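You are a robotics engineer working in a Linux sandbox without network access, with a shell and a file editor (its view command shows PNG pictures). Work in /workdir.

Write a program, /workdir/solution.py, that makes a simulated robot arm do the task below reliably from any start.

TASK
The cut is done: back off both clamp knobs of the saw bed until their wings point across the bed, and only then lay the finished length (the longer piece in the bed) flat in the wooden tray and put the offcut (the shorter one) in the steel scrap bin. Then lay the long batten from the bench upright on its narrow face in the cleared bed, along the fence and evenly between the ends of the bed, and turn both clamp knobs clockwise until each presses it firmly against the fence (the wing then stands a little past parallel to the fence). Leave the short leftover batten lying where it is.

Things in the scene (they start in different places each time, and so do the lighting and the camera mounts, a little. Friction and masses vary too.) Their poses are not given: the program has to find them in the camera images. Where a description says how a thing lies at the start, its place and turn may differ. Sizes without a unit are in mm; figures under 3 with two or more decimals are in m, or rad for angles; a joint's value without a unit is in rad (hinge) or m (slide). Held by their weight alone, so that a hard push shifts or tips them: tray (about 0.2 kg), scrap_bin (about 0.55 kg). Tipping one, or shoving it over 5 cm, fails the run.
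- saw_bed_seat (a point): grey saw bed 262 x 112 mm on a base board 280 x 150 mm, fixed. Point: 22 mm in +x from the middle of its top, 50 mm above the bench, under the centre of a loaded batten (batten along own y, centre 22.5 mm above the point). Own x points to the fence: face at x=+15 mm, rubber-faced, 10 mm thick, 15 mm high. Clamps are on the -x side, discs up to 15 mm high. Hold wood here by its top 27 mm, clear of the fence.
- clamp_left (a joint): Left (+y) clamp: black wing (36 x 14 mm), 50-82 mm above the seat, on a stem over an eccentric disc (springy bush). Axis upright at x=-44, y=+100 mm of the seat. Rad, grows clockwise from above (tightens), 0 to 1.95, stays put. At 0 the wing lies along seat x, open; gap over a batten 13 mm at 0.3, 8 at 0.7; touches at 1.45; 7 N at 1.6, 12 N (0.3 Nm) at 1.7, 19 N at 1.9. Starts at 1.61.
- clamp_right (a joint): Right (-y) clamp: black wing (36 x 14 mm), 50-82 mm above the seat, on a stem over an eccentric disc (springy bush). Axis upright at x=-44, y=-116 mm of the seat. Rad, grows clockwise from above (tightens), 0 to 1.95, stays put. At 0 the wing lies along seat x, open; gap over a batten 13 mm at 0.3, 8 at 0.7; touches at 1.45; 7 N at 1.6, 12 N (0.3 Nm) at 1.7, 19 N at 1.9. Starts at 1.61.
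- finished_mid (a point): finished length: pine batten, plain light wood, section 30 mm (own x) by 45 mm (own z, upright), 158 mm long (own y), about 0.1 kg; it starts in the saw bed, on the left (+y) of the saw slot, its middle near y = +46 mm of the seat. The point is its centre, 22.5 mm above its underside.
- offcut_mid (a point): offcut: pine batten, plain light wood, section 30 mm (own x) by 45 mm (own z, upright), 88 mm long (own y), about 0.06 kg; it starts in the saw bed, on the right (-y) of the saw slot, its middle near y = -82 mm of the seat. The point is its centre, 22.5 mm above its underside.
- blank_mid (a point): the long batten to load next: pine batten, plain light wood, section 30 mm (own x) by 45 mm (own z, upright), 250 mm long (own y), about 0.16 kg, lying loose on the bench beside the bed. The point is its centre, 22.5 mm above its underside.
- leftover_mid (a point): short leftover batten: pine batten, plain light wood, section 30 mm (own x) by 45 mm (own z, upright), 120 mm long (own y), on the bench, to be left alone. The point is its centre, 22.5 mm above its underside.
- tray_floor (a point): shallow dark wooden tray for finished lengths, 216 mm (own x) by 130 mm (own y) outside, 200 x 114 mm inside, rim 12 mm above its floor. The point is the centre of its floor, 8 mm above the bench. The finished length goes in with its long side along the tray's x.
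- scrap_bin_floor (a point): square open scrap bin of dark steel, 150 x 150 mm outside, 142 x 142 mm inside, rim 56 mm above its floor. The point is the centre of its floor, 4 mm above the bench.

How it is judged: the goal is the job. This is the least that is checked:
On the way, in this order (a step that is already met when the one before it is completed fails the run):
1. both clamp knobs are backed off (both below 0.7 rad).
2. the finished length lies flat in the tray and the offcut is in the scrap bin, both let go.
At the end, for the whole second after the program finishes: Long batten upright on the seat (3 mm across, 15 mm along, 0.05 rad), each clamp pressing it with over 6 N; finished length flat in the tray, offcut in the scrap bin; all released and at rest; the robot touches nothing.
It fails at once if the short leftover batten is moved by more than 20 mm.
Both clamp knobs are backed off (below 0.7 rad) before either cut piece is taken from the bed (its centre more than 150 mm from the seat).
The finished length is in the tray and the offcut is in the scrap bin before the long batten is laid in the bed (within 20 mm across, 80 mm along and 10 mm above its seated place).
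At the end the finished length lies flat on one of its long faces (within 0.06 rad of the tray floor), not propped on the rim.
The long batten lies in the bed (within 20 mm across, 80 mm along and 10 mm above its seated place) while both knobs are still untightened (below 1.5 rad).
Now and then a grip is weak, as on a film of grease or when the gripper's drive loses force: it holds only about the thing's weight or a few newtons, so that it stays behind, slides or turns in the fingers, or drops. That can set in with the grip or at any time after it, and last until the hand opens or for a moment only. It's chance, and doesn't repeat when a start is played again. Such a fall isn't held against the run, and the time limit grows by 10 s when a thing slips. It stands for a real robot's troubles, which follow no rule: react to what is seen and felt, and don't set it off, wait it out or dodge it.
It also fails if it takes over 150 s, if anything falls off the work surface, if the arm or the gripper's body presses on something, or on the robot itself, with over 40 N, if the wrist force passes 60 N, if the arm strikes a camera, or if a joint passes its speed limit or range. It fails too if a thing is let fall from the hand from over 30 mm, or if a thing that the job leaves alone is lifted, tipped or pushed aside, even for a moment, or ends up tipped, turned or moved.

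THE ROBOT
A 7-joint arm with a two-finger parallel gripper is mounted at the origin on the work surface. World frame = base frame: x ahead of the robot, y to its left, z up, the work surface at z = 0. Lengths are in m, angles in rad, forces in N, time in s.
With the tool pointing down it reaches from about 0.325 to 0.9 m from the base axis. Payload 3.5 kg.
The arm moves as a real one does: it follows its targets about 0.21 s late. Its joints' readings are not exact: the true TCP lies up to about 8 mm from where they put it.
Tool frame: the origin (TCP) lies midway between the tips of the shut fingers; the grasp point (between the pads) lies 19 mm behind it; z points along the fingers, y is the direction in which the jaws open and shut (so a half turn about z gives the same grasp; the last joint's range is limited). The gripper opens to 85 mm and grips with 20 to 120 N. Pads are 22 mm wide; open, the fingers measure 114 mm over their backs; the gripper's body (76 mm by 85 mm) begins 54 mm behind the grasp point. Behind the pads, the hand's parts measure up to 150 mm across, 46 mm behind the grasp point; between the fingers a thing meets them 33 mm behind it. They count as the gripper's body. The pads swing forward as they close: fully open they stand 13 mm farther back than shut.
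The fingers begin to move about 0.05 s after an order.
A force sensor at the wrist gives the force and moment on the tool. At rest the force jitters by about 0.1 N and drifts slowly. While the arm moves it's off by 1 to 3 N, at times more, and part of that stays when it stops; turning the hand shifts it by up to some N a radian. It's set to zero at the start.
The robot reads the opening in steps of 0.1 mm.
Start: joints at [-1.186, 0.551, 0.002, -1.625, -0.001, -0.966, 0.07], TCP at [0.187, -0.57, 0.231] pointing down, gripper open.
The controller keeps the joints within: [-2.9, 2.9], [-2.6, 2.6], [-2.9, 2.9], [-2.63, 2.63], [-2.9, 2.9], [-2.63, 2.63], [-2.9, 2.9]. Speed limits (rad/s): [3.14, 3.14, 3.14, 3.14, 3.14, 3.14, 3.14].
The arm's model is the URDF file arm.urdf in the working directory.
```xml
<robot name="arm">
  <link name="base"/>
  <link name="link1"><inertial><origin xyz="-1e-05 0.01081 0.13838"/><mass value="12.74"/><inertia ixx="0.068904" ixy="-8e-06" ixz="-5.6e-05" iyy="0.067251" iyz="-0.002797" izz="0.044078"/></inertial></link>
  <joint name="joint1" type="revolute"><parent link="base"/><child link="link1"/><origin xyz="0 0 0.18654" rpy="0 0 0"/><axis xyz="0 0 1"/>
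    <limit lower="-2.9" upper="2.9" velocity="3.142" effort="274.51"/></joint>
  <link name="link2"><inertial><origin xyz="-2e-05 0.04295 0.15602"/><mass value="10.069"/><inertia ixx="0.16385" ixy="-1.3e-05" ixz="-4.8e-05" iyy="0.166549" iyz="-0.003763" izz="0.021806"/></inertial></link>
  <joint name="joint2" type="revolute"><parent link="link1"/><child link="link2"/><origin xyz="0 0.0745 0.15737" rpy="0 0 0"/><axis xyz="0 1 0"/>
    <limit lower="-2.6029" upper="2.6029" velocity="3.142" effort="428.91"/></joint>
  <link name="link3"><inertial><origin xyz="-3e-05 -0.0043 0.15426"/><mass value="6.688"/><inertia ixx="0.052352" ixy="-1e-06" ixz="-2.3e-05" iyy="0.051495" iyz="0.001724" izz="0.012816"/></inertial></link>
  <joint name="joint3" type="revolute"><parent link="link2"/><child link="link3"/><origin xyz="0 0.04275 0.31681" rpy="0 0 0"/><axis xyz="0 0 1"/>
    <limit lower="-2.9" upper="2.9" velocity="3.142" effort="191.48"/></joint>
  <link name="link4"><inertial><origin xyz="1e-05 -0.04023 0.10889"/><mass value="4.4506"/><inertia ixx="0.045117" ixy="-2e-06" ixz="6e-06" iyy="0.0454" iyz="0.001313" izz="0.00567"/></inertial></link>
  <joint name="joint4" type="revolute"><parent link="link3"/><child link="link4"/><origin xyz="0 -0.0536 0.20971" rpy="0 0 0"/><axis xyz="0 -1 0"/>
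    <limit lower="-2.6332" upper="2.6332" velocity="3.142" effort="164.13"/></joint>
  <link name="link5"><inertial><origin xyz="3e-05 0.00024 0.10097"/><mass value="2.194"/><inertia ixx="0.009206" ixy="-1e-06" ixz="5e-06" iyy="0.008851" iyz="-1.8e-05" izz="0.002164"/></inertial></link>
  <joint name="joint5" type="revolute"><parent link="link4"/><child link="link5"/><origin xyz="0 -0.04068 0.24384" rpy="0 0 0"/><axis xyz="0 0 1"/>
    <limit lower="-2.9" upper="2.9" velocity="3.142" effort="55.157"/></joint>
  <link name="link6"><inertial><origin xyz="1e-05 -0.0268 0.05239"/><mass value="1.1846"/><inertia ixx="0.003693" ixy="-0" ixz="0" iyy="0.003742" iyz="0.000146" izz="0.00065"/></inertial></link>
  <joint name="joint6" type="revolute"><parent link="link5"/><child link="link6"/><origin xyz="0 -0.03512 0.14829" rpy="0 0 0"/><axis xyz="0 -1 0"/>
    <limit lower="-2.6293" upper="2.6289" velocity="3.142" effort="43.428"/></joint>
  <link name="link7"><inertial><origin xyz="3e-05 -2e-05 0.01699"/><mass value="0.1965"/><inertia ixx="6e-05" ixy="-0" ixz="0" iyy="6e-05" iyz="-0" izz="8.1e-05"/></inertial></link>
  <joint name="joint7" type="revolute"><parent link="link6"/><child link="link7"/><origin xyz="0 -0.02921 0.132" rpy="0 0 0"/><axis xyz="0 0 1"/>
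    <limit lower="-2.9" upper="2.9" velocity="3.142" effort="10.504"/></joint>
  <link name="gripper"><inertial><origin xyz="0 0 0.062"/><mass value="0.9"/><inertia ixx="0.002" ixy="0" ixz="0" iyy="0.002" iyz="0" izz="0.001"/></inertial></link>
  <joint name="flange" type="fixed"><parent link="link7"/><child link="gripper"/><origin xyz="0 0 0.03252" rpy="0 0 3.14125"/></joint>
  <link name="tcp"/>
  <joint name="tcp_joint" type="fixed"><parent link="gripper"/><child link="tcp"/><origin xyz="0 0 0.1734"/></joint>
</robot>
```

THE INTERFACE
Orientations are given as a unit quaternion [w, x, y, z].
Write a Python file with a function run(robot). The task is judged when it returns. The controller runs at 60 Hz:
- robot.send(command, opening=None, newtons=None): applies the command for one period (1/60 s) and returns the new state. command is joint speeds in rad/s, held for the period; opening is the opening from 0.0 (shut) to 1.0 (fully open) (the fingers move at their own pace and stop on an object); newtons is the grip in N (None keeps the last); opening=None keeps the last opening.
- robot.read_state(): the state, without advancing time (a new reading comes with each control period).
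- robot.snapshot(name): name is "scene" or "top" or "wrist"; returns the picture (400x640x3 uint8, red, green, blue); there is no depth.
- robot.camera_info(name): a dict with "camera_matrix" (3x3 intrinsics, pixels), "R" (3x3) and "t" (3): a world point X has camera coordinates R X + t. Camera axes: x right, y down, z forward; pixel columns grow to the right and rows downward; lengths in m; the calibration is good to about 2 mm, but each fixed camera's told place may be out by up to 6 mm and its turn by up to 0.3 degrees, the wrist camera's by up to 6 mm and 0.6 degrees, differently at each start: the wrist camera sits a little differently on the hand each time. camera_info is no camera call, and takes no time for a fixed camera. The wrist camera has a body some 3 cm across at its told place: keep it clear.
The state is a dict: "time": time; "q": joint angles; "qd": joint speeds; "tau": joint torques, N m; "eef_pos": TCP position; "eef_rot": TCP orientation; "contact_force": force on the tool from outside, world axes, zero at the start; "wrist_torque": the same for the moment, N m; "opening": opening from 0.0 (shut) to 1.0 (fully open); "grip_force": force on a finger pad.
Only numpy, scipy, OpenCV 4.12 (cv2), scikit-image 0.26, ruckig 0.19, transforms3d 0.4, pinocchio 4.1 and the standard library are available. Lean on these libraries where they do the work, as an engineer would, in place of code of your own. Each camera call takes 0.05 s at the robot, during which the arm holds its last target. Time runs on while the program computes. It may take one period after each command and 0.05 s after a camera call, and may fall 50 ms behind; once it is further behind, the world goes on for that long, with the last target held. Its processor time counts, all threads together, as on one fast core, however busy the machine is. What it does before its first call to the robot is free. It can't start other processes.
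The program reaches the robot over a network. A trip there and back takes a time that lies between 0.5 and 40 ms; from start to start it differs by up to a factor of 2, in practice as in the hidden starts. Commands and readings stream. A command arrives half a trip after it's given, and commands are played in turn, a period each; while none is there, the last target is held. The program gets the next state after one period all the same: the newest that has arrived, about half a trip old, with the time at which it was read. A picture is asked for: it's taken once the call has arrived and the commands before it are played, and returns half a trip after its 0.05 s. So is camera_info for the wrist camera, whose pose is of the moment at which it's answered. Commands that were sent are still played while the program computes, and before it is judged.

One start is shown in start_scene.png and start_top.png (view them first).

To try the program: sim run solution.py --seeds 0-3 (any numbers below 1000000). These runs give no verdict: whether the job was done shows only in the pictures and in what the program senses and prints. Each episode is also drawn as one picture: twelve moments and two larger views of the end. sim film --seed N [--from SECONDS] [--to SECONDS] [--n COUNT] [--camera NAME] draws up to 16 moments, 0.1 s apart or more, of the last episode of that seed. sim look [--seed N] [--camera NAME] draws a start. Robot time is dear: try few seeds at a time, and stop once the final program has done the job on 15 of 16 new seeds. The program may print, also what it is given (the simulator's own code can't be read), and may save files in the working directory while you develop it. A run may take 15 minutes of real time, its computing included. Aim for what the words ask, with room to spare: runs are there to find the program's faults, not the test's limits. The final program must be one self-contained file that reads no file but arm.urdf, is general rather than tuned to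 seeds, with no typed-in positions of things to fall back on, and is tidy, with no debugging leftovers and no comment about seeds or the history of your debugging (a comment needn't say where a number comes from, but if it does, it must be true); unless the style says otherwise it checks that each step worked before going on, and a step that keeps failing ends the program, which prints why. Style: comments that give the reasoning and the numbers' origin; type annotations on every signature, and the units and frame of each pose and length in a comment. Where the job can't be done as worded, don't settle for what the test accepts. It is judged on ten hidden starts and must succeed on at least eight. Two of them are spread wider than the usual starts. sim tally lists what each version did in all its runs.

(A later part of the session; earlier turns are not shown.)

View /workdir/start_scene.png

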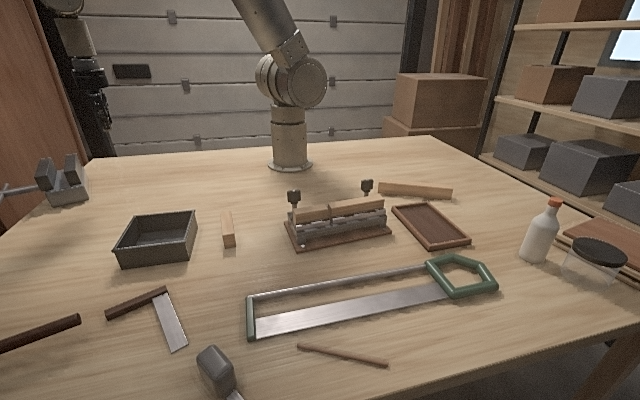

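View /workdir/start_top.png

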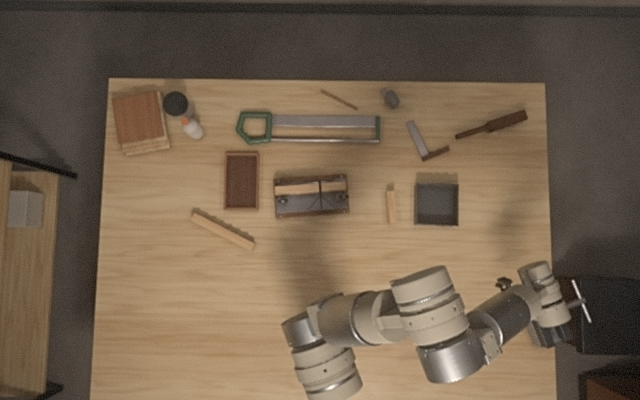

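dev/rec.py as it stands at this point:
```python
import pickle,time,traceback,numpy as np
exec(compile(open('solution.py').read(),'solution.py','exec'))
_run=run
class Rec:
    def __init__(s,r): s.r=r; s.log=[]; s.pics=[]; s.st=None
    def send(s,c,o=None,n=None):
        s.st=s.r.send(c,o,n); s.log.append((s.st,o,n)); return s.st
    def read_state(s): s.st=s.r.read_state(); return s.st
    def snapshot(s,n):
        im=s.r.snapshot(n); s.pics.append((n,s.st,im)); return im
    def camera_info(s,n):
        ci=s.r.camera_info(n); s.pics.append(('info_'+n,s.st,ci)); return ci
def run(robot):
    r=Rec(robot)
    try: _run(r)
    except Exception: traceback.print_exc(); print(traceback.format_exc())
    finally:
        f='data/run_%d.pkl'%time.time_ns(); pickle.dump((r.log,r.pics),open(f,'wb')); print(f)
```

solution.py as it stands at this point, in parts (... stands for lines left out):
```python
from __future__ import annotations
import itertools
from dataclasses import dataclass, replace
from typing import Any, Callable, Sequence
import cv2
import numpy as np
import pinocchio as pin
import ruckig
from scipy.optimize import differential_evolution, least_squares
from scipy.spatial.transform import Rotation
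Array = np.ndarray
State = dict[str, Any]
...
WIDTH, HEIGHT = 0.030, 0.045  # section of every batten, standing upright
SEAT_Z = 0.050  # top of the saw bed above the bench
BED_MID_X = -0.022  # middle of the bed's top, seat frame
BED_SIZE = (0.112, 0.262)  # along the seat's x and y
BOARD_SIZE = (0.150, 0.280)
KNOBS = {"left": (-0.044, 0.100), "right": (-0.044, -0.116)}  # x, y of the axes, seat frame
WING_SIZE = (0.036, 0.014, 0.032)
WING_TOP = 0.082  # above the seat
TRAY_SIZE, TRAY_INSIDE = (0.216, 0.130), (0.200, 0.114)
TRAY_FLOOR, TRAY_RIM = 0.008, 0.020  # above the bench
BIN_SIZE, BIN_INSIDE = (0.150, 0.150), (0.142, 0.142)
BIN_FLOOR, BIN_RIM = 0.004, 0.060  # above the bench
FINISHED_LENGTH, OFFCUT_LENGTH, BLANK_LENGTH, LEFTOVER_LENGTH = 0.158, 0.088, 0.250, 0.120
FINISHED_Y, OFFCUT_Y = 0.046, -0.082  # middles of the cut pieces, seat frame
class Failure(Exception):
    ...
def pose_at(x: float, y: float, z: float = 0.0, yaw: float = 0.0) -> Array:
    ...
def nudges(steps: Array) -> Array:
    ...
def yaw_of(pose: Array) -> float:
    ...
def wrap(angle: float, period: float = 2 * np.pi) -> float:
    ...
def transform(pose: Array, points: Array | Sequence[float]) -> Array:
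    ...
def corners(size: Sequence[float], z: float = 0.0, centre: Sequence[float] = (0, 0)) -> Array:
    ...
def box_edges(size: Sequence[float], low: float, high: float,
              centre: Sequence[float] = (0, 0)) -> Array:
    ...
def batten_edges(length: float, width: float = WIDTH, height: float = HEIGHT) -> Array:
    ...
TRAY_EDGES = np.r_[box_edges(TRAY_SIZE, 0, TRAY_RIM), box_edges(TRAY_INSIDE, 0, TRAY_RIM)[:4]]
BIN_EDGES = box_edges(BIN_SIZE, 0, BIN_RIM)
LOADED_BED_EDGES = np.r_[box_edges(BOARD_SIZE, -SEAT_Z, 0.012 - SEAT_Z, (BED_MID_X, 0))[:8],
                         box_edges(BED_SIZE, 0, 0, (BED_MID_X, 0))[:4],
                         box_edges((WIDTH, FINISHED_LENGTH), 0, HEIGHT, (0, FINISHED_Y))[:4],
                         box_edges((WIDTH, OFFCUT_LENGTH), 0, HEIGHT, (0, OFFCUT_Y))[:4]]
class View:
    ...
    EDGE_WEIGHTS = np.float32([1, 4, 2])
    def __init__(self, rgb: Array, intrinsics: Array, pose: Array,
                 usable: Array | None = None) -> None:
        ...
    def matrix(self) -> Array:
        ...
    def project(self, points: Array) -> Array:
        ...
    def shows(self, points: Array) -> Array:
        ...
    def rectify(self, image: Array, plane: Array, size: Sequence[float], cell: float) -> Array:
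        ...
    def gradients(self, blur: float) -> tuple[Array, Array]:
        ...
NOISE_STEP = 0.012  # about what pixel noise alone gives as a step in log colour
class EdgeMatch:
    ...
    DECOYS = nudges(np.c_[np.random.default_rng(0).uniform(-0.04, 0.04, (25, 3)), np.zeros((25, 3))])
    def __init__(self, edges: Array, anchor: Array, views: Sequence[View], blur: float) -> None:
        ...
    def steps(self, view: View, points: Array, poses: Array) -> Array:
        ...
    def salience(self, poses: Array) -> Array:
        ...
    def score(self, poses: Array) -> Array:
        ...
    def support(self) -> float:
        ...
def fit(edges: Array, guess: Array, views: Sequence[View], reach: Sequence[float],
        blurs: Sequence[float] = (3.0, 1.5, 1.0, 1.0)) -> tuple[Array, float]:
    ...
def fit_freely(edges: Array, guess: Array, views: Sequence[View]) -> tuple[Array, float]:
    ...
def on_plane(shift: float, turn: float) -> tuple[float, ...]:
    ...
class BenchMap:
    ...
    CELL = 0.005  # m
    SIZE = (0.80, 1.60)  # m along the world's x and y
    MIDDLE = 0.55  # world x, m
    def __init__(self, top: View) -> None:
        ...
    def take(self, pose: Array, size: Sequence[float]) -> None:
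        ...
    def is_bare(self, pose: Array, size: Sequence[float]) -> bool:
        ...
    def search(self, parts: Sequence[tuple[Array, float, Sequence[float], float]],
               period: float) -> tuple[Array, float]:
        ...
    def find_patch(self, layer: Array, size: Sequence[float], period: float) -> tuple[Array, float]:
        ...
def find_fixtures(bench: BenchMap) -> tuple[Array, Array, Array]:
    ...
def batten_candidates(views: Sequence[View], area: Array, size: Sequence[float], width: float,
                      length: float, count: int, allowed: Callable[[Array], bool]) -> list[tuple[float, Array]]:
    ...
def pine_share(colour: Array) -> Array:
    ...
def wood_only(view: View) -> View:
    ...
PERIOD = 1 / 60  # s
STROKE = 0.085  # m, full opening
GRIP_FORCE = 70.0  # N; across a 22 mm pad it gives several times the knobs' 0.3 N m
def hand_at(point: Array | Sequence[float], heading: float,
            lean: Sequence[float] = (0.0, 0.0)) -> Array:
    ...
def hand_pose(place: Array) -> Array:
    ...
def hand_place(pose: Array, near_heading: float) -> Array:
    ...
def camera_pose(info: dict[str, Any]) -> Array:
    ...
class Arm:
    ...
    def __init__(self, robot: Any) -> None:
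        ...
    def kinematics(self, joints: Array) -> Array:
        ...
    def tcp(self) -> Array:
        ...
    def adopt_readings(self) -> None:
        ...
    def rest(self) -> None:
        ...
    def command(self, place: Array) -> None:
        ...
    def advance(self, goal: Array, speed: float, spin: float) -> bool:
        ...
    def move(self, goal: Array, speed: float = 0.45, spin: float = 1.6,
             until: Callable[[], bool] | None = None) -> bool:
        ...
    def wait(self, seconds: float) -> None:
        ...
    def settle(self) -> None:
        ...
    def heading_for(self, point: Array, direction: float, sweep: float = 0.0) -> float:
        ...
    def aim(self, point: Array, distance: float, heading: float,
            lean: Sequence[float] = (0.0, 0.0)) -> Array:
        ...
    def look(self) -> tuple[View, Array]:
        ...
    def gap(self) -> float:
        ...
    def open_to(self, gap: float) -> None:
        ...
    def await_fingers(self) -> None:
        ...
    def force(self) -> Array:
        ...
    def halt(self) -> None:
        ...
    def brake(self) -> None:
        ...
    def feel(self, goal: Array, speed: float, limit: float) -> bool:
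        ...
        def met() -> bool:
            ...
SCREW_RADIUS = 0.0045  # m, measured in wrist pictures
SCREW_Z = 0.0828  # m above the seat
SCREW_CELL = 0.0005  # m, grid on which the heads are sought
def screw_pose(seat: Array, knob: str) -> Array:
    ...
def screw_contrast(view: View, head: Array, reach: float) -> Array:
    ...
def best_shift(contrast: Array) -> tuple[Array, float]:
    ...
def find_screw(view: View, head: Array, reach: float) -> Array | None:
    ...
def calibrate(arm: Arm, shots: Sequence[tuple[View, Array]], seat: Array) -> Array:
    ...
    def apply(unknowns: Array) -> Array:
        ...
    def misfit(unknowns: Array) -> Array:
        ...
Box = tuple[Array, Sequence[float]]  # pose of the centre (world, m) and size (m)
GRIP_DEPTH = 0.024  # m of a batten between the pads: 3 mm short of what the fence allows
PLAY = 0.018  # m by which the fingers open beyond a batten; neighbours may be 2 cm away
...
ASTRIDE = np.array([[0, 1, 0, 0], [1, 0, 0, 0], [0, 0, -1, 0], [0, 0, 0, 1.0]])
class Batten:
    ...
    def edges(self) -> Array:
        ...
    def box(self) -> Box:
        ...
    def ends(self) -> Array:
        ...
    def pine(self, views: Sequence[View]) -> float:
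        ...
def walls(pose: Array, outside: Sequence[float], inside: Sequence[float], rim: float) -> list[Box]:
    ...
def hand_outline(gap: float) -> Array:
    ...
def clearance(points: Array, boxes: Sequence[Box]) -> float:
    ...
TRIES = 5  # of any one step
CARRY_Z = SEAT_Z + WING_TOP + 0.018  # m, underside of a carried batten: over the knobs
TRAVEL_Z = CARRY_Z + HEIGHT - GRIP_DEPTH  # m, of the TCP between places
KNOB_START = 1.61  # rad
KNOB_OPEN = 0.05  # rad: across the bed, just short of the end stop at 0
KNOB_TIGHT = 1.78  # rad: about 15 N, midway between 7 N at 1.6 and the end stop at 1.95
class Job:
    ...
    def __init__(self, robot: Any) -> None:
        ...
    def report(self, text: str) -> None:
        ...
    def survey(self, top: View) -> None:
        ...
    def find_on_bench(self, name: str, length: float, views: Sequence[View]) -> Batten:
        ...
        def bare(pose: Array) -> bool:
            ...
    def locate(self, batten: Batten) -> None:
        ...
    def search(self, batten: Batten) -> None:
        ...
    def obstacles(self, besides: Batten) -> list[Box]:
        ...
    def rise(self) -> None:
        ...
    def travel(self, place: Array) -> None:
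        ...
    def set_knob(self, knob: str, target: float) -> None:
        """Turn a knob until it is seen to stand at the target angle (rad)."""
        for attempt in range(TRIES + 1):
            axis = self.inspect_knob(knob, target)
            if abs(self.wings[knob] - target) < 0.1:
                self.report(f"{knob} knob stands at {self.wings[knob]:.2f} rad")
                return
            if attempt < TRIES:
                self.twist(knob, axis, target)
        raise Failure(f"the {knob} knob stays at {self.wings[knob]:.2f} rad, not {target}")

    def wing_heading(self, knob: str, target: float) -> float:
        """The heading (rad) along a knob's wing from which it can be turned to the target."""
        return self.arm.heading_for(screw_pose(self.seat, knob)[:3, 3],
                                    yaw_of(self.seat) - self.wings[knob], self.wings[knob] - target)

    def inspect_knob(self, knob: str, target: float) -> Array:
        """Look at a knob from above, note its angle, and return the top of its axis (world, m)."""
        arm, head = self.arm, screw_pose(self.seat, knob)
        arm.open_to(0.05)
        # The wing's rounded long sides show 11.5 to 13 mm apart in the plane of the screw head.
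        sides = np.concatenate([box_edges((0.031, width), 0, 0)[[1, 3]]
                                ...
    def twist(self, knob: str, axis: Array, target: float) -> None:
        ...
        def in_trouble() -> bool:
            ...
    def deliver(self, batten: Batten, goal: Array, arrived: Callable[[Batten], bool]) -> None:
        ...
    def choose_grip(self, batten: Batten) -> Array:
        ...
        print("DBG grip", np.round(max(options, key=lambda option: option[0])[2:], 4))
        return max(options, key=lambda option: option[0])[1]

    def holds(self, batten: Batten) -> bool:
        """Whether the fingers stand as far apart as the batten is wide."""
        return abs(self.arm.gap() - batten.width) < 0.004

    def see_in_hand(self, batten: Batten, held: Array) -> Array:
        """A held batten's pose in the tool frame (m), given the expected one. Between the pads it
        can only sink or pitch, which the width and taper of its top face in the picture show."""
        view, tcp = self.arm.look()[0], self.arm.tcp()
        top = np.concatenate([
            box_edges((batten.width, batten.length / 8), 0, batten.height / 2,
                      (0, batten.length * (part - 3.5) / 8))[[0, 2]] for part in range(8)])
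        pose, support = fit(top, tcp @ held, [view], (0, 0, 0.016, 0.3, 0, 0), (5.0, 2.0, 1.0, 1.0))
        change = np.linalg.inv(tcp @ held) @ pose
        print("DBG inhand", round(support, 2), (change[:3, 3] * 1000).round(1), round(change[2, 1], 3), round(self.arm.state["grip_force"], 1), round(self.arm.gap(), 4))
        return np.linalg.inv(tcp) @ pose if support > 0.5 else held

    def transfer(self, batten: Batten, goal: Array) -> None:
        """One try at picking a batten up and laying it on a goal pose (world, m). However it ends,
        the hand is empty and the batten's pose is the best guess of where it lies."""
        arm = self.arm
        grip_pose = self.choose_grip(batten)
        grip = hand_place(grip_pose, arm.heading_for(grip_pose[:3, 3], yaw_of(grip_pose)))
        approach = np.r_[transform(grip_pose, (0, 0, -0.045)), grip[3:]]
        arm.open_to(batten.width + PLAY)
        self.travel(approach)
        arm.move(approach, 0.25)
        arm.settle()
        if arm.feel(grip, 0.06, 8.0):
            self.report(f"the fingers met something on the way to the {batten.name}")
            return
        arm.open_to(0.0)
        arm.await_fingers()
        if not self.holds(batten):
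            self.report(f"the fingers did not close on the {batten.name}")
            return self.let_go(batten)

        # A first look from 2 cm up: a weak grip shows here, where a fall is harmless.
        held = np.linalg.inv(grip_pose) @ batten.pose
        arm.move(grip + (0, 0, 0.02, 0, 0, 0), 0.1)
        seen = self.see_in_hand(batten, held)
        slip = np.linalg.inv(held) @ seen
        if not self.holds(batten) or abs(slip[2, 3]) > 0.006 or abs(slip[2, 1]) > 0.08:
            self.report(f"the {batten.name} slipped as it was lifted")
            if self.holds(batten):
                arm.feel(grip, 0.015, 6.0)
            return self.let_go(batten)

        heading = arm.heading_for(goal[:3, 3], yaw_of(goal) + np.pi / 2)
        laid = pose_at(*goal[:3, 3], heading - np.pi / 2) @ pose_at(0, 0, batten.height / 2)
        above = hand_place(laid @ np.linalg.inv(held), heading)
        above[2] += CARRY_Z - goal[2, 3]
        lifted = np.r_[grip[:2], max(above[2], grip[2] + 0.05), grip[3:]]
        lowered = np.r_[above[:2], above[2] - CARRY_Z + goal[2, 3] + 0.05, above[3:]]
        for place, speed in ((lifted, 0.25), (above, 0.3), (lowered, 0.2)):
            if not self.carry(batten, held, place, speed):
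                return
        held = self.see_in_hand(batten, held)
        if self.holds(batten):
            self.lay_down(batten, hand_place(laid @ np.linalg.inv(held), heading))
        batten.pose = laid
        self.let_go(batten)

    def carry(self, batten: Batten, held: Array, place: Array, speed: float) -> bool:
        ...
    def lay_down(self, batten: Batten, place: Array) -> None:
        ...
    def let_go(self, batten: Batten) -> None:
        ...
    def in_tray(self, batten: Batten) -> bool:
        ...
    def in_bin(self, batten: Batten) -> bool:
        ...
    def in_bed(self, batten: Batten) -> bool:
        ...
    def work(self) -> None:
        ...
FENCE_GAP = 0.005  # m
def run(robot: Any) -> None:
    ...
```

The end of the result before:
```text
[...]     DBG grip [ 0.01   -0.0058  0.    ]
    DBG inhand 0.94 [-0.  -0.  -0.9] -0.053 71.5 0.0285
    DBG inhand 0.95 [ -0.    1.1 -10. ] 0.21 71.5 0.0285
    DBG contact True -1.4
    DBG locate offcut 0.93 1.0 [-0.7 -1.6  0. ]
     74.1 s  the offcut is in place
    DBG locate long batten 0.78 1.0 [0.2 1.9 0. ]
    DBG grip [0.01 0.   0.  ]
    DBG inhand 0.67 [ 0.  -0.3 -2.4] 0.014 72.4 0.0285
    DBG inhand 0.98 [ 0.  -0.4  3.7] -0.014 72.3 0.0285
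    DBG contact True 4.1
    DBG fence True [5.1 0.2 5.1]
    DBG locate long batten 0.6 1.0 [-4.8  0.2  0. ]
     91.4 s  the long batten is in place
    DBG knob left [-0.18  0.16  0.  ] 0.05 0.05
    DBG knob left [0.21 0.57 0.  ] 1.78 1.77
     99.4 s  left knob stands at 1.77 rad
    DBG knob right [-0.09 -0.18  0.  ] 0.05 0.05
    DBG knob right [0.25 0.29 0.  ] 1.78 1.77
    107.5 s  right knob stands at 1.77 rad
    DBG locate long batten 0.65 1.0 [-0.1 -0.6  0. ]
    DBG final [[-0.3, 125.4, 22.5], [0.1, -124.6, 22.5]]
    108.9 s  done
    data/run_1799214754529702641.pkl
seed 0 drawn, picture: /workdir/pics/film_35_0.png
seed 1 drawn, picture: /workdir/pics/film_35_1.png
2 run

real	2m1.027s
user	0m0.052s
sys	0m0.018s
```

```bash
cd /workdir; cat > dev/pics.py <<'E'
import pickle,cv2,numpy as np,sys
log,pics=pickle.load(open(f'data/run{int(sys.argv[1]):03d}.pkl','rb'))
t0=float(sys.argv[2]); t1=float(sys.argv[3]); A=[]
for n,s,im in pics:
    if n=='wrist' and t0<=s['time']<=t1:
        im=im[...,::-1].copy(); cv2.putText(im,'%.1f'%s['time'],(5,25),0,.8,(255,255,255),2); A.append(im)
while len(A)%3: A.append(A[0]*0)
cv2.imwrite(sys.argv[4] if len(sys.argv)>4 else 'm.png',np.vstack([np.hstack(A[k:k+3]) for k in range(0,len(A),3)]))
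E
python3 dev/pics.py 1 34 110; python3 dev/pics.py 0 86 110 m2.png
```

View /workdir/m.png

View /workdir/m2.png

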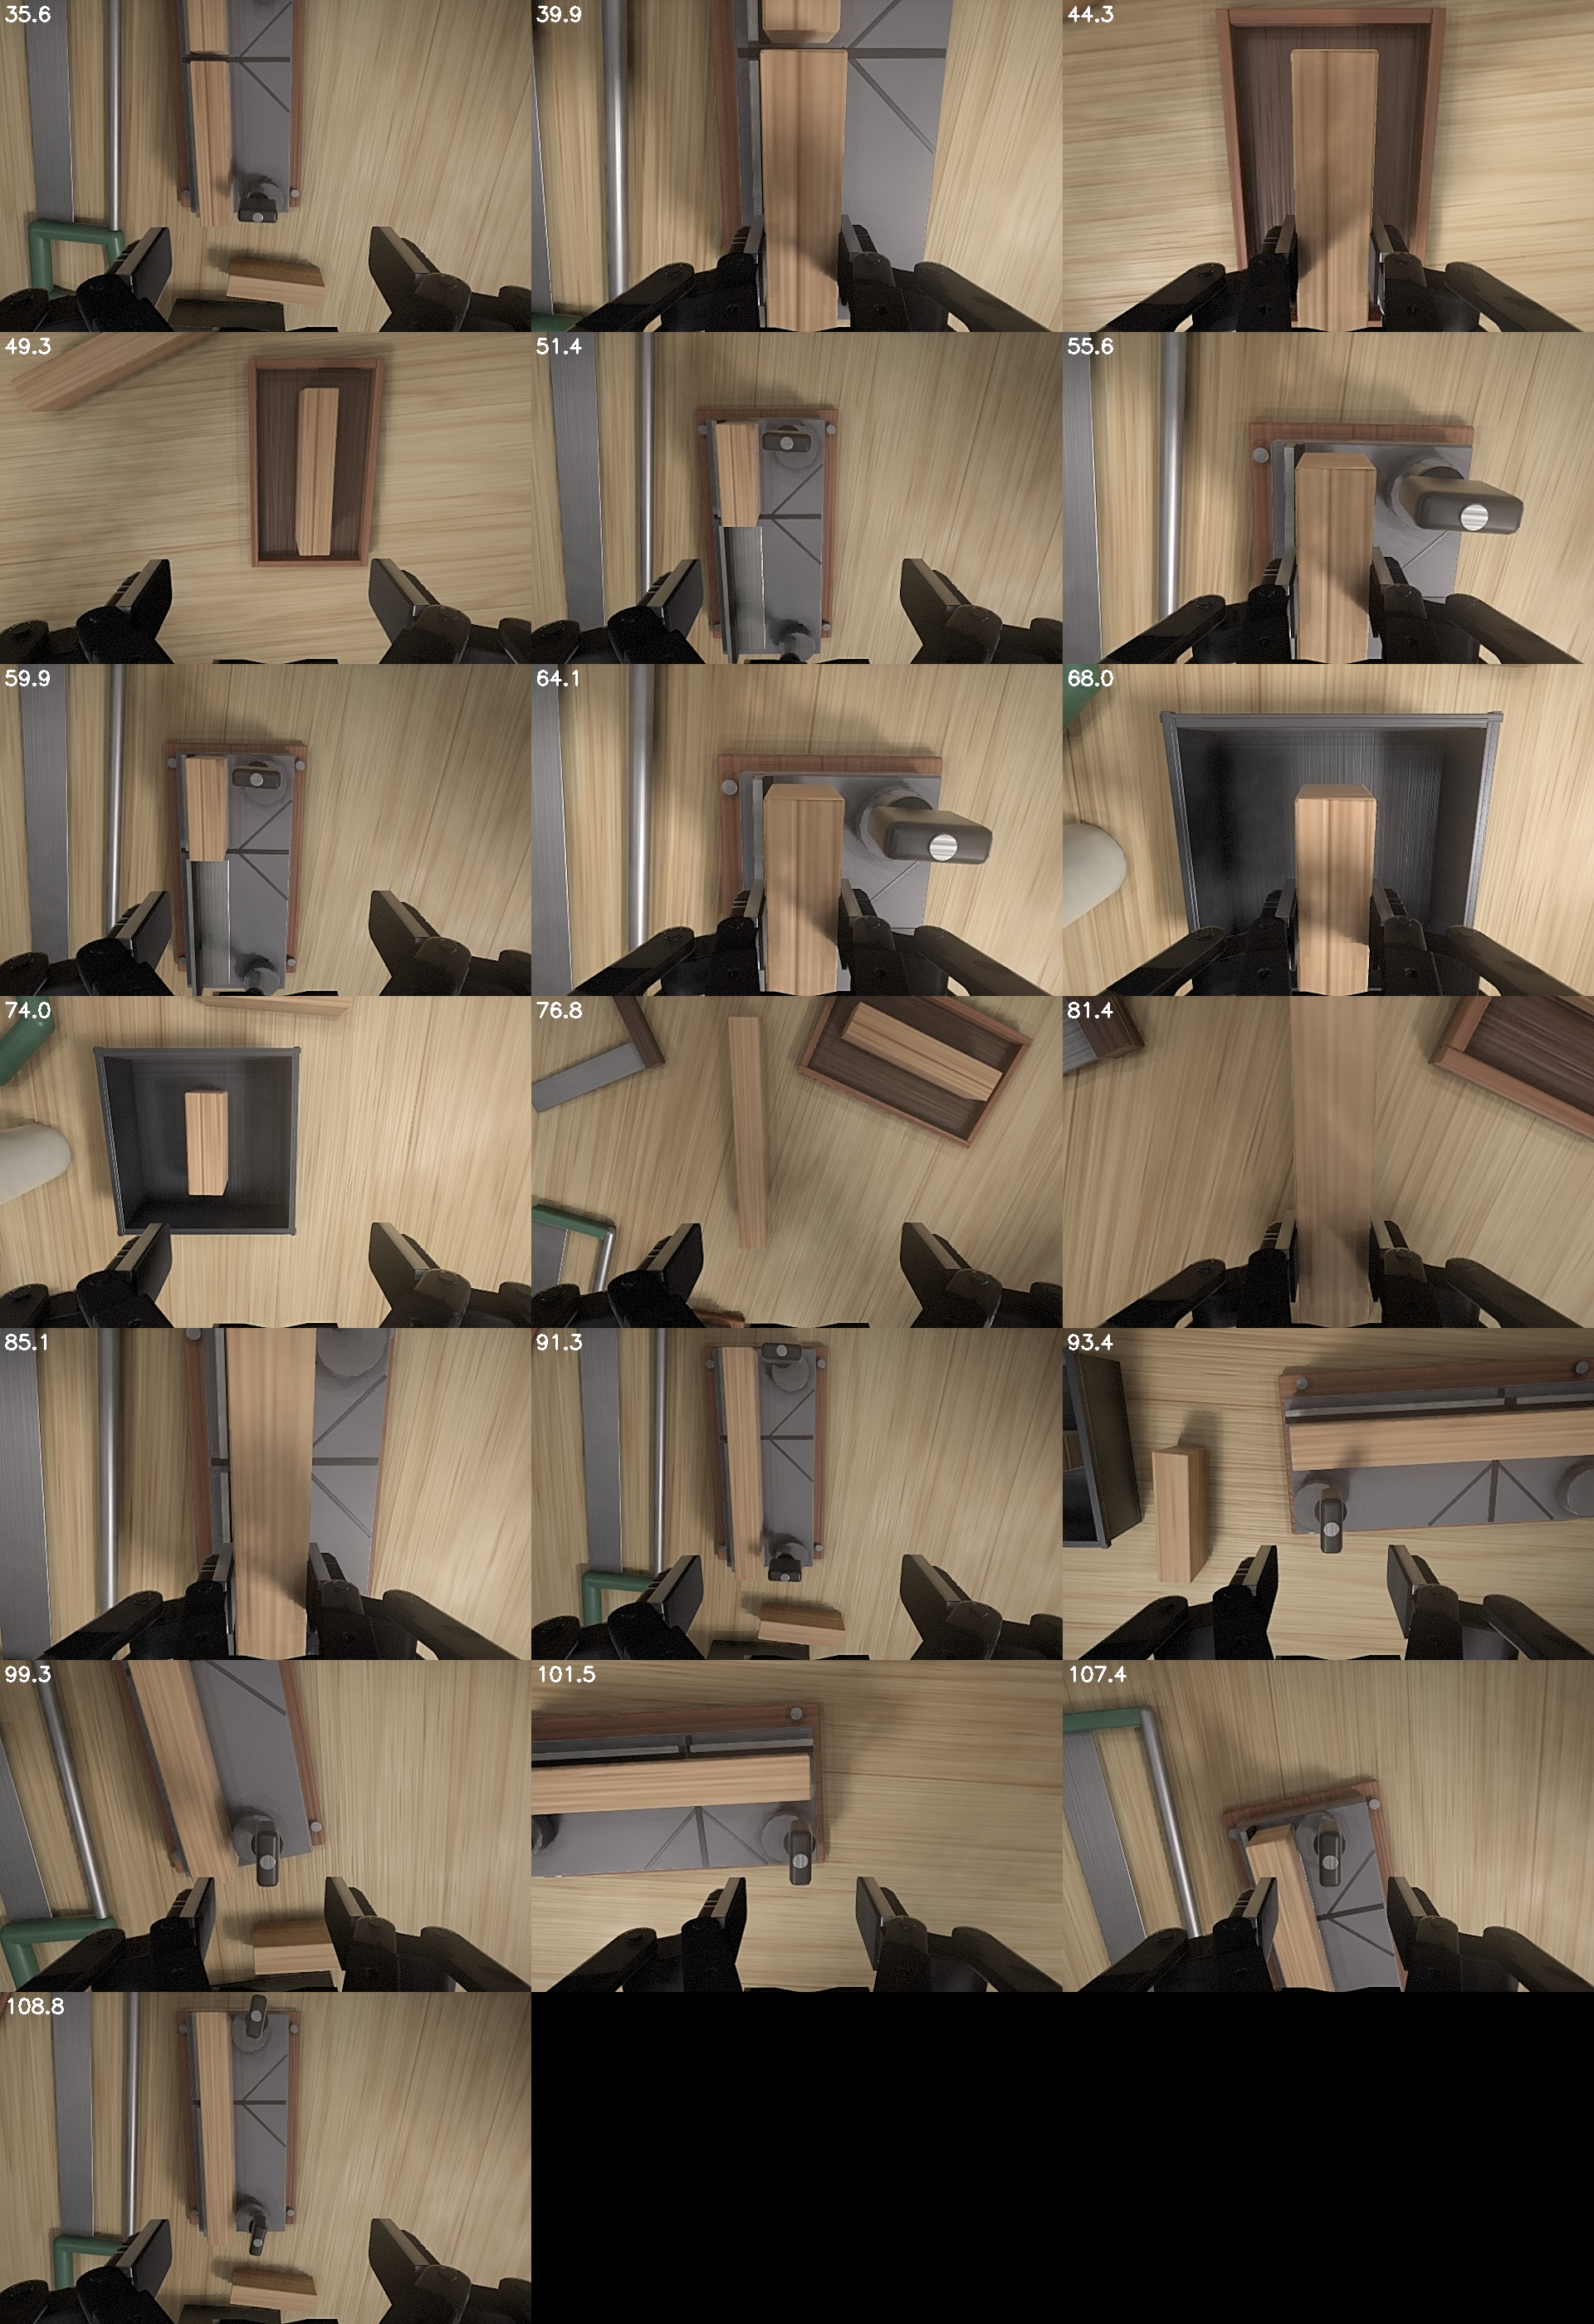

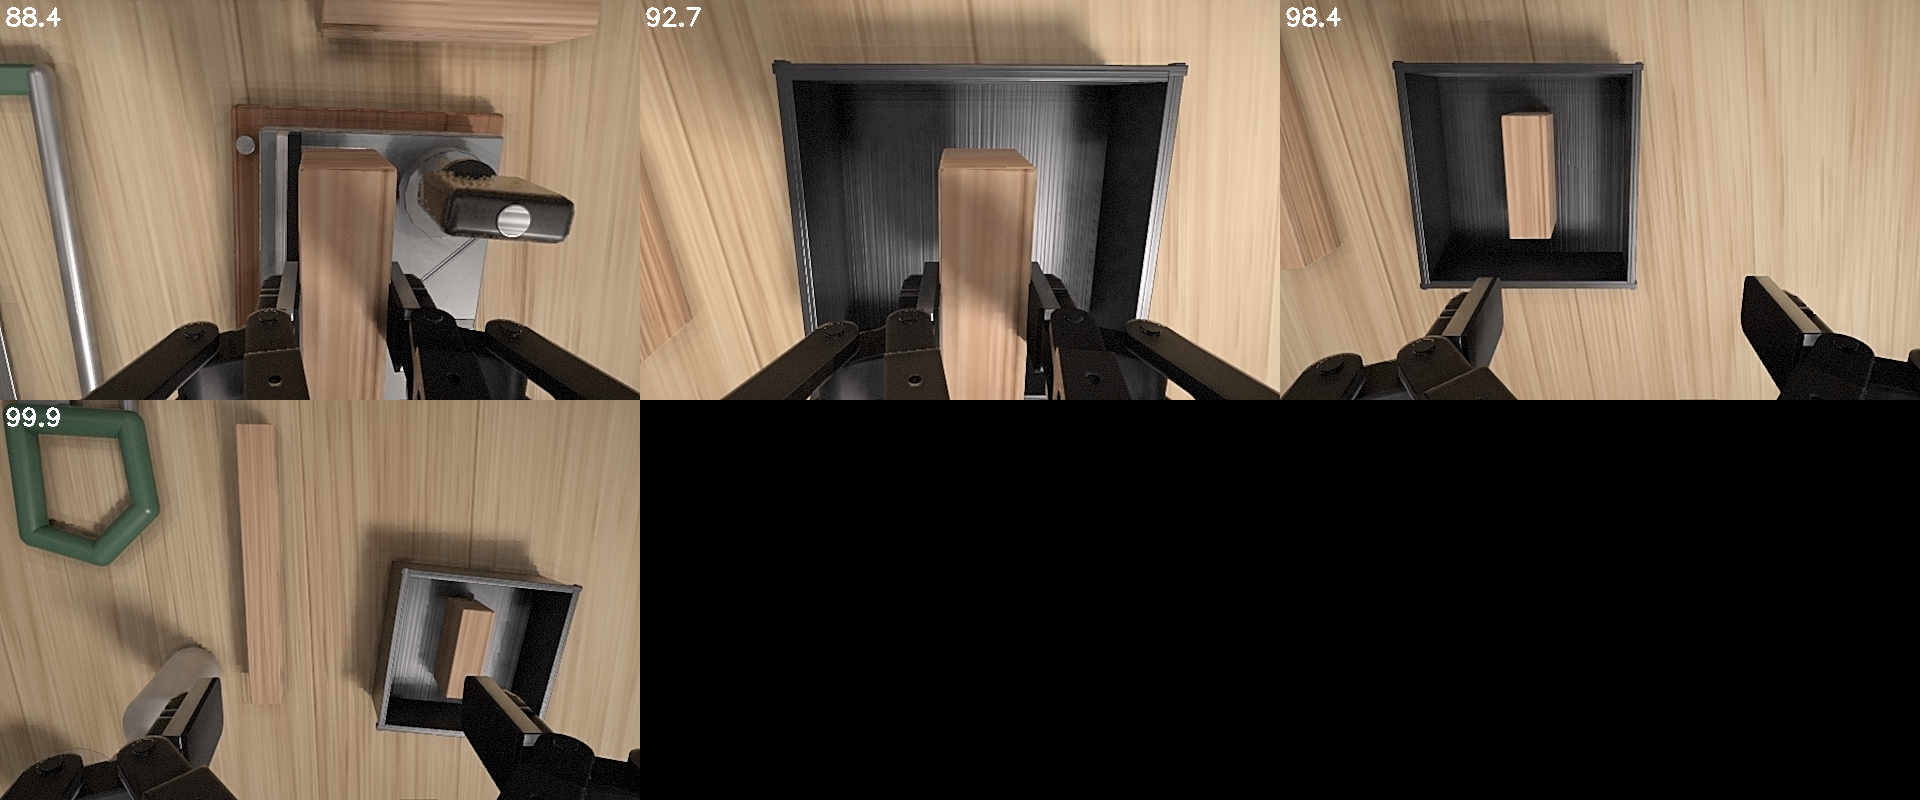

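```bash
cd /workdir; cat > dev/hook.py <<'E'
import copy
EV=[]
def _hook():
    ol=Arm.look; last=[]
    def look(s,*a,**k):
        r=ol(s,*a,**k); last.append(r[0]); return r
    Arm.look=look
    def wrapm(name):
        o=getattr(Job,name)
        def f(s,*a):
            n=len(last); pre=[copy.deepcopy(vars(x)) if isinstance(x,Batten) else (None if isinstance(x,View) else copy.deepcopy(x)) for x in a]
            try: return o(s,*a)
            finally:
                EV.append(dict(name=name,t=s.arm.state['time'],args=pre,views=[(v.rgb,v.intrinsics,v.pose.copy(),v.usable>0) for v in last[n:]],tcp=s.arm.tcp(),mount=s.arm.mount,
                  world={k:getattr(s,k,None) for k in('seat','tray','bin')},battens=[copy.deepcopy(vars(b)) for b in getattr(s,'battens',[])],
                  top=(a[0].rgb,a[0].intrinsics,a[0].pose) if name=='survey' else None))
        setattr(Job,name,f)
    for n in ('survey','locate','see_in_hand','inspect_knob'): wrapm(n)
_hook()
E
cat > dev/replay.py <<'E'
import pickle,sys
exec(open('solution.py').read()); exec(open('dev/hook.py').read())
class Rep:
    def __init__(s,log,pics): s.log=iter(log); s.pics=iter(pics); s.s0=pics[0][1]
    def read_state(s): return s.s0
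    def send(s,*a): return next(s.log)[0]
    def snapshot(s,n): return next(s.pics)[2]
    camera_info=snapshot
for seed in (0,1):
    log,pics=pickle.load(open(f'data/run{seed:03d}.pkl','rb'))[:2]; EV.clear(); run(Rep(log,pics)); pickle.dump((log,pics,list(EV)),open(f'data/run{seed:03d}.pkl','wb'))
E
python3 dev/replay.py | tail -3
sed -i "s/^_run=run/exec(open('dev\/hook.py').read())\n_run=run/; s/(r.log,r.pics)/(r.log,r.pics,EV)/" dev/rec.py
sed -i "s/'rb'))$/'rb'))[:2]/" dev/pics.py
python3 - <<'E'
import pickle,numpy as np
np.set_printoptions(precision=2,suppress=True,linewidth=200)
log,pics,EV=pickle.load(open('data/run001.pkl','rb'))
for a,b,st in((93.5,98.5,10),(85,90,6)):
  for s,o,n in [l for l in log if a<l[0]['time']<b][::st]: print(round(s['time'],2),(s['eef_pos']*1000).round(1),s['q'][6].round(2),s['contact_force'],s['wrist_torque'],round(s['opening']*85,1),round(s['grip_force'],1))
  print()
E
```

```text
DBG locate long batten 0.65 1.0 [-0.1 -0.6  0. ]
DBG final [[-0.3, 125.4, 22.5], [0.1, -124.6, 22.5]]
108.9 s  done
93.51 [565.  158.1 170.4] 0.26 [1.17 3.45 0.12] [ 0.03 -0.02  0.06] 49.4 0.0
93.67 [565.3 158.1 169.7] 0.26 [1.   3.61 0.99] [ 0.03 -0.01  0.06] 36.1 0.0
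93.84 [565.2 158.2 159.5] 0.26 [1.15 3.58 0.8 ] [ 0.03 -0.02  0.06] 35.9 0.0
94.01 [563.7 157.7 145.5] 0.26 [ 0.9   3.1  -0.29] [ 0.02 -0.01  0.06] 35.9 0.0
94.17 [565.  158.2 142.1] 0.26 [1.34 3.54 0.68] [ 0.03 -0.02  0.07] 35.9 0.0
94.34 [564.9 158.2 134.6] 0.26 [1.52 3.58 0.05] [ 0.03 -0.02  0.06] 35.9 0.0
94.51 [564.5 158.1 124.5] 0.26 [0.91 3.59 0.21] [ 0.03 -0.02  0.05] 35.9 0.0
94.67 [564.4 158.  114.8] 0.26 [1.21 4.35 0.13] [ 0.03 -0.02  0.07] 35.9 0.0
94.84 [564.2 158.  110.2] 0.26 [1.25 3.68 0.02] [ 0.02 -0.02  0.06] 35.9 0.0
95.01 [564.7 158.1 109.8] 0.26 [1.26 3.63 0.24] [ 0.03 -0.02  0.06] 35.9 0.0
95.17 [564.6 158.1 109.6] 0.26 [1.21 3.67 0.23] [ 0.03 -0.02  0.06] 28.9 0.0
95.34 [564.6 158.1 109.7] 0.26 [ 0.42  3.25 -1.24] [-0.03  0.22  0.03] 12.4 70.4
95.51 [564.6 158.  109.7] 0.26 [0.09 3.87 4.41] [0.15 0.2  0.04] 12.4 71.1
95.67 [564.6 158.  109.6] 0.27 [-0.19  3.84  5.5 ] [0.15 0.24 0.13] 12.4 71.3
95.84 [564.6 158.1 109.6] 0.35 [0.08 3.03 5.69] [0.15 0.26 0.13] 12.4 71.4
96.01 [564.6 158.1 109.6] 0.5 [0.52 3.85 5.66] [0.18 0.27 0.12] 12.4 71.4
96.17 [564.6 158.2 109.6] 0.69 [-0.22  3.52  6.2 ] [0.23 0.28 0.11] 12.4 71.4
96.34 [564.6 158.3 109.6] 0.89 [-0.52  3.06  6.04] [0.28 0.27 0.11] 12.4 71.4
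96.51 [564.6 158.3 109.6] 1.08 [-0.05  2.44  5.67] [0.32 0.24 0.1 ] 12.4 71.4
96.67 [564.7 158.4 109.6] 1.28 [0.5  1.64 5.83] [0.37 0.21 0.08] 12.4 71.3
96.84 [564.8 158.4 109.6] 1.48 [0.63 1.83 5.39] [0.39 0.16 0.08] 12.4 71.3
97.01 [564.8 158.5 109.6] 1.68 [-0.7   2.09  5.03] [0.42 0.15 0.08] 12.4 71.2
97.17 [564.9 158.5 109.6] 1.86 [-0.24  1.87  5.01] [0.42 0.14 0.22] 12.4 71.3
97.34 [564.9 158.5 109.6] 1.95 [-0.67  1.84  4.92] [0.43 0.13 0.24] 12.4 71.2
97.51 [564.9 158.5 109.6] 1.98 [-0.8   1.78  6.1 ] [0.44 0.15 0.25] 12.4 71.3
97.67 [564.9 158.5 109.6] 1.99 [-1.    1.57  6.18] [0.44 0.14 0.15] 12.4 71.4
97.84 [564.9 158.5 109.6] 1.99 [-0.91  1.58  6.13] [0.45 0.16 0.16] 12.4 71.4
98.01 [564.3 157.7 108.8] 2.0 [-0.86 -0.48  0.58] [-0.01 -0.01 -0.01] 29.4 0.0
98.17 [564.2 157.7 108.8] 2.0 [-0.61 -0.72  0.25] [-0.01 -0.01 -0.01] 35.9 0.0
98.34 [564.2 157.8 108.8] 2.0 [-0.78 -0.6   0.29] [-0.01 -0.01 -0.01] 49.4 0.0

85.01 [616.4  63.9 119.5] 1.61 [-0.36 -0.13 -1.69] [ 0.01 -0.   -0.01] 28.5 72.3
85.17 [616.2  63.9 118.9] 1.61 [-0.38 -0.1  -1.78] [ 0.01 -0.   -0.  ] 28.5 72.3
85.28 [616.1  63.9 118.6] 1.61 [-0.31 -0.06 -1.67] [ 0.01 -0.   -0.  ] 28.5 72.3
85.38 [616.   63.9 118.4] 1.62 [-0.27 -0.23 -1.58] [ 0.01  0.   -0.01] 28.5 72.3
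85.47 [616.   63.7 118.4] 1.62 [-0.27 -0.26 -1.57] [ 0.01 -0.01 -0.  ] 28.5 72.3
85.58 [615.9  63.9 118.3] 1.63 [-0.28 -0.05 -1.69] [ 0.03 -0.   -0.01] 28.5 72.3
85.67 [616.2  63.7 118. ] 1.63 [-0.53 -0.03 -1.42] [ 0.02 -0.   -0.01] 28.5 72.2
85.78 [616.4  63.6 115.5] 1.63 [-0.54  0.01 -1.16] [ 0.02 -0.01 -0.01] 28.5 72.2
85.88 [616.   63.4 111.1] 1.63 [-0.3   0.27 -1.65] [ 0.02 -0.   -0.  ] 28.5 72.2
85.97 [615.8  63.3 106.1] 1.63 [-0.27 -0.14 -1.46] [ 0.02 -0.   -0.  ] 28.5 72.2
86.08 [615.8  63.3 101.3] 1.63 [-0.28 -0.15 -1.7 ] [ 0.02 -0.01 -0.01] 28.5 72.2
86.17 [615.9  63.3  96.4] 1.63 [-0.37 -0.21 -1.68] [ 0.03 -0.   -0.01] 28.5 72.2
86.28 [615.9  63.3  91.5] 1.63 [-0.27 -0.39 -1.52] [ 0.02 -0.   -0.  ] 28.5 72.2
86.38 [615.9  63.4  86.6] 1.64 [-0.28 -0.24 -1.74] [ 0.03 -0.   -0.01] 28.5 72.2
86.47 [615.9  63.4  81.6] 1.64 [-0.61 -0.44 -1.49] [ 0.02 -0.01 -0.01] 28.5 72.2
86.58 [615.8  63.5  76.8] 1.64 [-0.05 -0.38 -1.77] [ 0.03 -0.01 -0.  ] 28.5 72.2
86.67 [615.4  63.4  73.3] 1.64 [-0.36 -0.14 -2.29] [ 0.02  0.   -0.01] 28.5 72.2
86.78 [615.7  63.5  72.3] 1.64 [-0.26 -0.12 -1.83] [ 0.03 -0.   -0.01] 28.5 72.2
86.88 [616.   63.5  72.2] 1.64 [-0.26 -0.06 -1.77] [ 0.03 -0.01 -0.01] 28.5 72.2
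86.97 [616.   63.5  72.1] 1.64 [-0.31 -0.14 -1.67] [ 0.03 -0.   -0.  ] 28.5 72.2
87.08 [615.9  63.5  71.9] 1.64 [-0.3  -0.16 -1.59] [ 0.02  0.01 -0.  ] 28.5 72.2
87.17 [616.   63.5  71.6] 1.64 [-0.33 -0.34 -1.53] [ 0.02 -0.   -0.01] 28.5 72.2
87.28 [615.9  63.5  70.7] 1.64 [-0.15 -0.09 -1.62] [ 0.02  0.   -0.01] 28.5 72.2
87.38 [616.   63.4  69.8] 1.64 [-0.75 -0.69  1.82] [0.28 0.15 0.04] 28.5 72.6
87.47 [616.1  63.2  69. ] 1.64 [-0.87 -1.62  5.6 ] [0.5  0.28 0.08] 28.5 73.2
87.58 [616.2  63.2  69. ] 1.64 [-0.77 -1.43  5.57] [0.49 0.28 0.08] 28.5 73.3
87.67 [616.2  63.2  69. ] 1.64 [-0.88 -0.95  5.42] [0.61 0.29 0.08] 28.5 73.3
87.78 [616.1  63.3  69.2] 1.64 [-0.35 -0.7   4.35] [0.57 0.14 0.02] 28.5 73.0
87.88 [616.1  63.3  69.4] 1.64 [-0.69 -0.34  3.43] [0.51 0.15 0.03] 28.5 72.9
87.97 [616.5  63.5  69.8] 1.64 [-1.22 -0.18  1.7 ] [0.39 0.26 0.1 ] 28.5 72.8
88.08 [617.9  63.7  70. ] 1.64 [-0.91 -0.23  0.87] [0.3  0.18 0.07] 28.5 72.6
88.17 [618.9  63.9  70. ] 1.64 [-0.93 -0.26  0.87] [0.31 0.21 0.08] 28.5 72.6
88.28 [619.9  64.1  69.9] 1.64 [-0.96 -0.23  1.06] [0.33 0.22 0.08] 28.5 72.6
88.38 [620.6  64.2  69.9] 1.64 [-2.06 -0.15  2.07] [0.36 0.44 0.01] 28.5 72.7
88.47 [620.8  64.2  69.9] 1.64 [-3.53 -0.11  3.75] [ 0.38  0.73 -0.13] 28.5 72.9
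88.58 [620.9  64.2  69.9] 1.64 [-4.99 -0.13  4.95] [ 0.38  1.01 -0.18] 28.5 73.1
88.67 [620.9  64.2  69.9] 1.64 [-6.15 -0.02  5.58] [ 0.38  1.21 -0.2 ] 28.5 73.2
88.78 [620.9  64.2  69.9] 1.64 [-5.59 -0.13  5.22] [ 0.39  1.1  -0.2 ] 28.5 73.2
88.88 [622.3  64.4  69.7] 1.63 [0.49 0.06 0.21] [ 0.03 -0.06 -0.01] 35.6 0.0
88.97 [622.5  64.3  69.9] 1.64 [-0.19 -0.02  0.15] [ 0.03 -0.02 -0.  ] 47.7 0.0
89.08 [622.1  64.3  69.8] 1.64 [-0.45 -0.06 -0.  ] [ 0.02  0.   -0.  ] 48.0 0.0
89.17 [621.9  64.3  69.8] 1.64 [-0.39 -0.06  0.2 ] [ 0.01  0.   -0.  ] 48.0 0.0
89.28 [621.5  64.2  69.7] 1.64 [-0.36 -0.19  0.1 ] [ 0.02 -0.   -0.01] 48.0 0.0
89.38 [620.2  64.   70.6] 1.64 [-0.15  0.44 -0.44] [ 0.02 -0.01 -0.01] 48.0 0.0
89.47 [618.7  63.6  77.8] 1.64 [-0.69  0.32 -1.04] [ 0.02  0.01 -0.  ] 48.0 0.0
89.58 [620.   63.7  94.9] 1.63 [-0.74 -0.49 -1.34] [ 0.03 -0.01 -0.  ] 48.0 0.0
89.67 [621.3  63.9 117.5] 1.63 [-0.54 -0.15 -0.  ] [ 0.02 -0.01 -0.01] 48.0 0.0
89.78 [622.3  63.9 140.1] 1.63 [-0.57 -0.6   0.32] [ 0.02 -0.01 -0.  ] 48.0 0.0
89.88 [623.   63.8 157.2] 1.63 [0.1  0.01 0.99] [ 0.02 -0.01 -0.01] 48.0 0.0
89.97 [622.4  63.9 164.9] 1.63 [-0.06 -0.    0.79] [ 0.02 -0.01 -0.  ] 52.7 0.0
```

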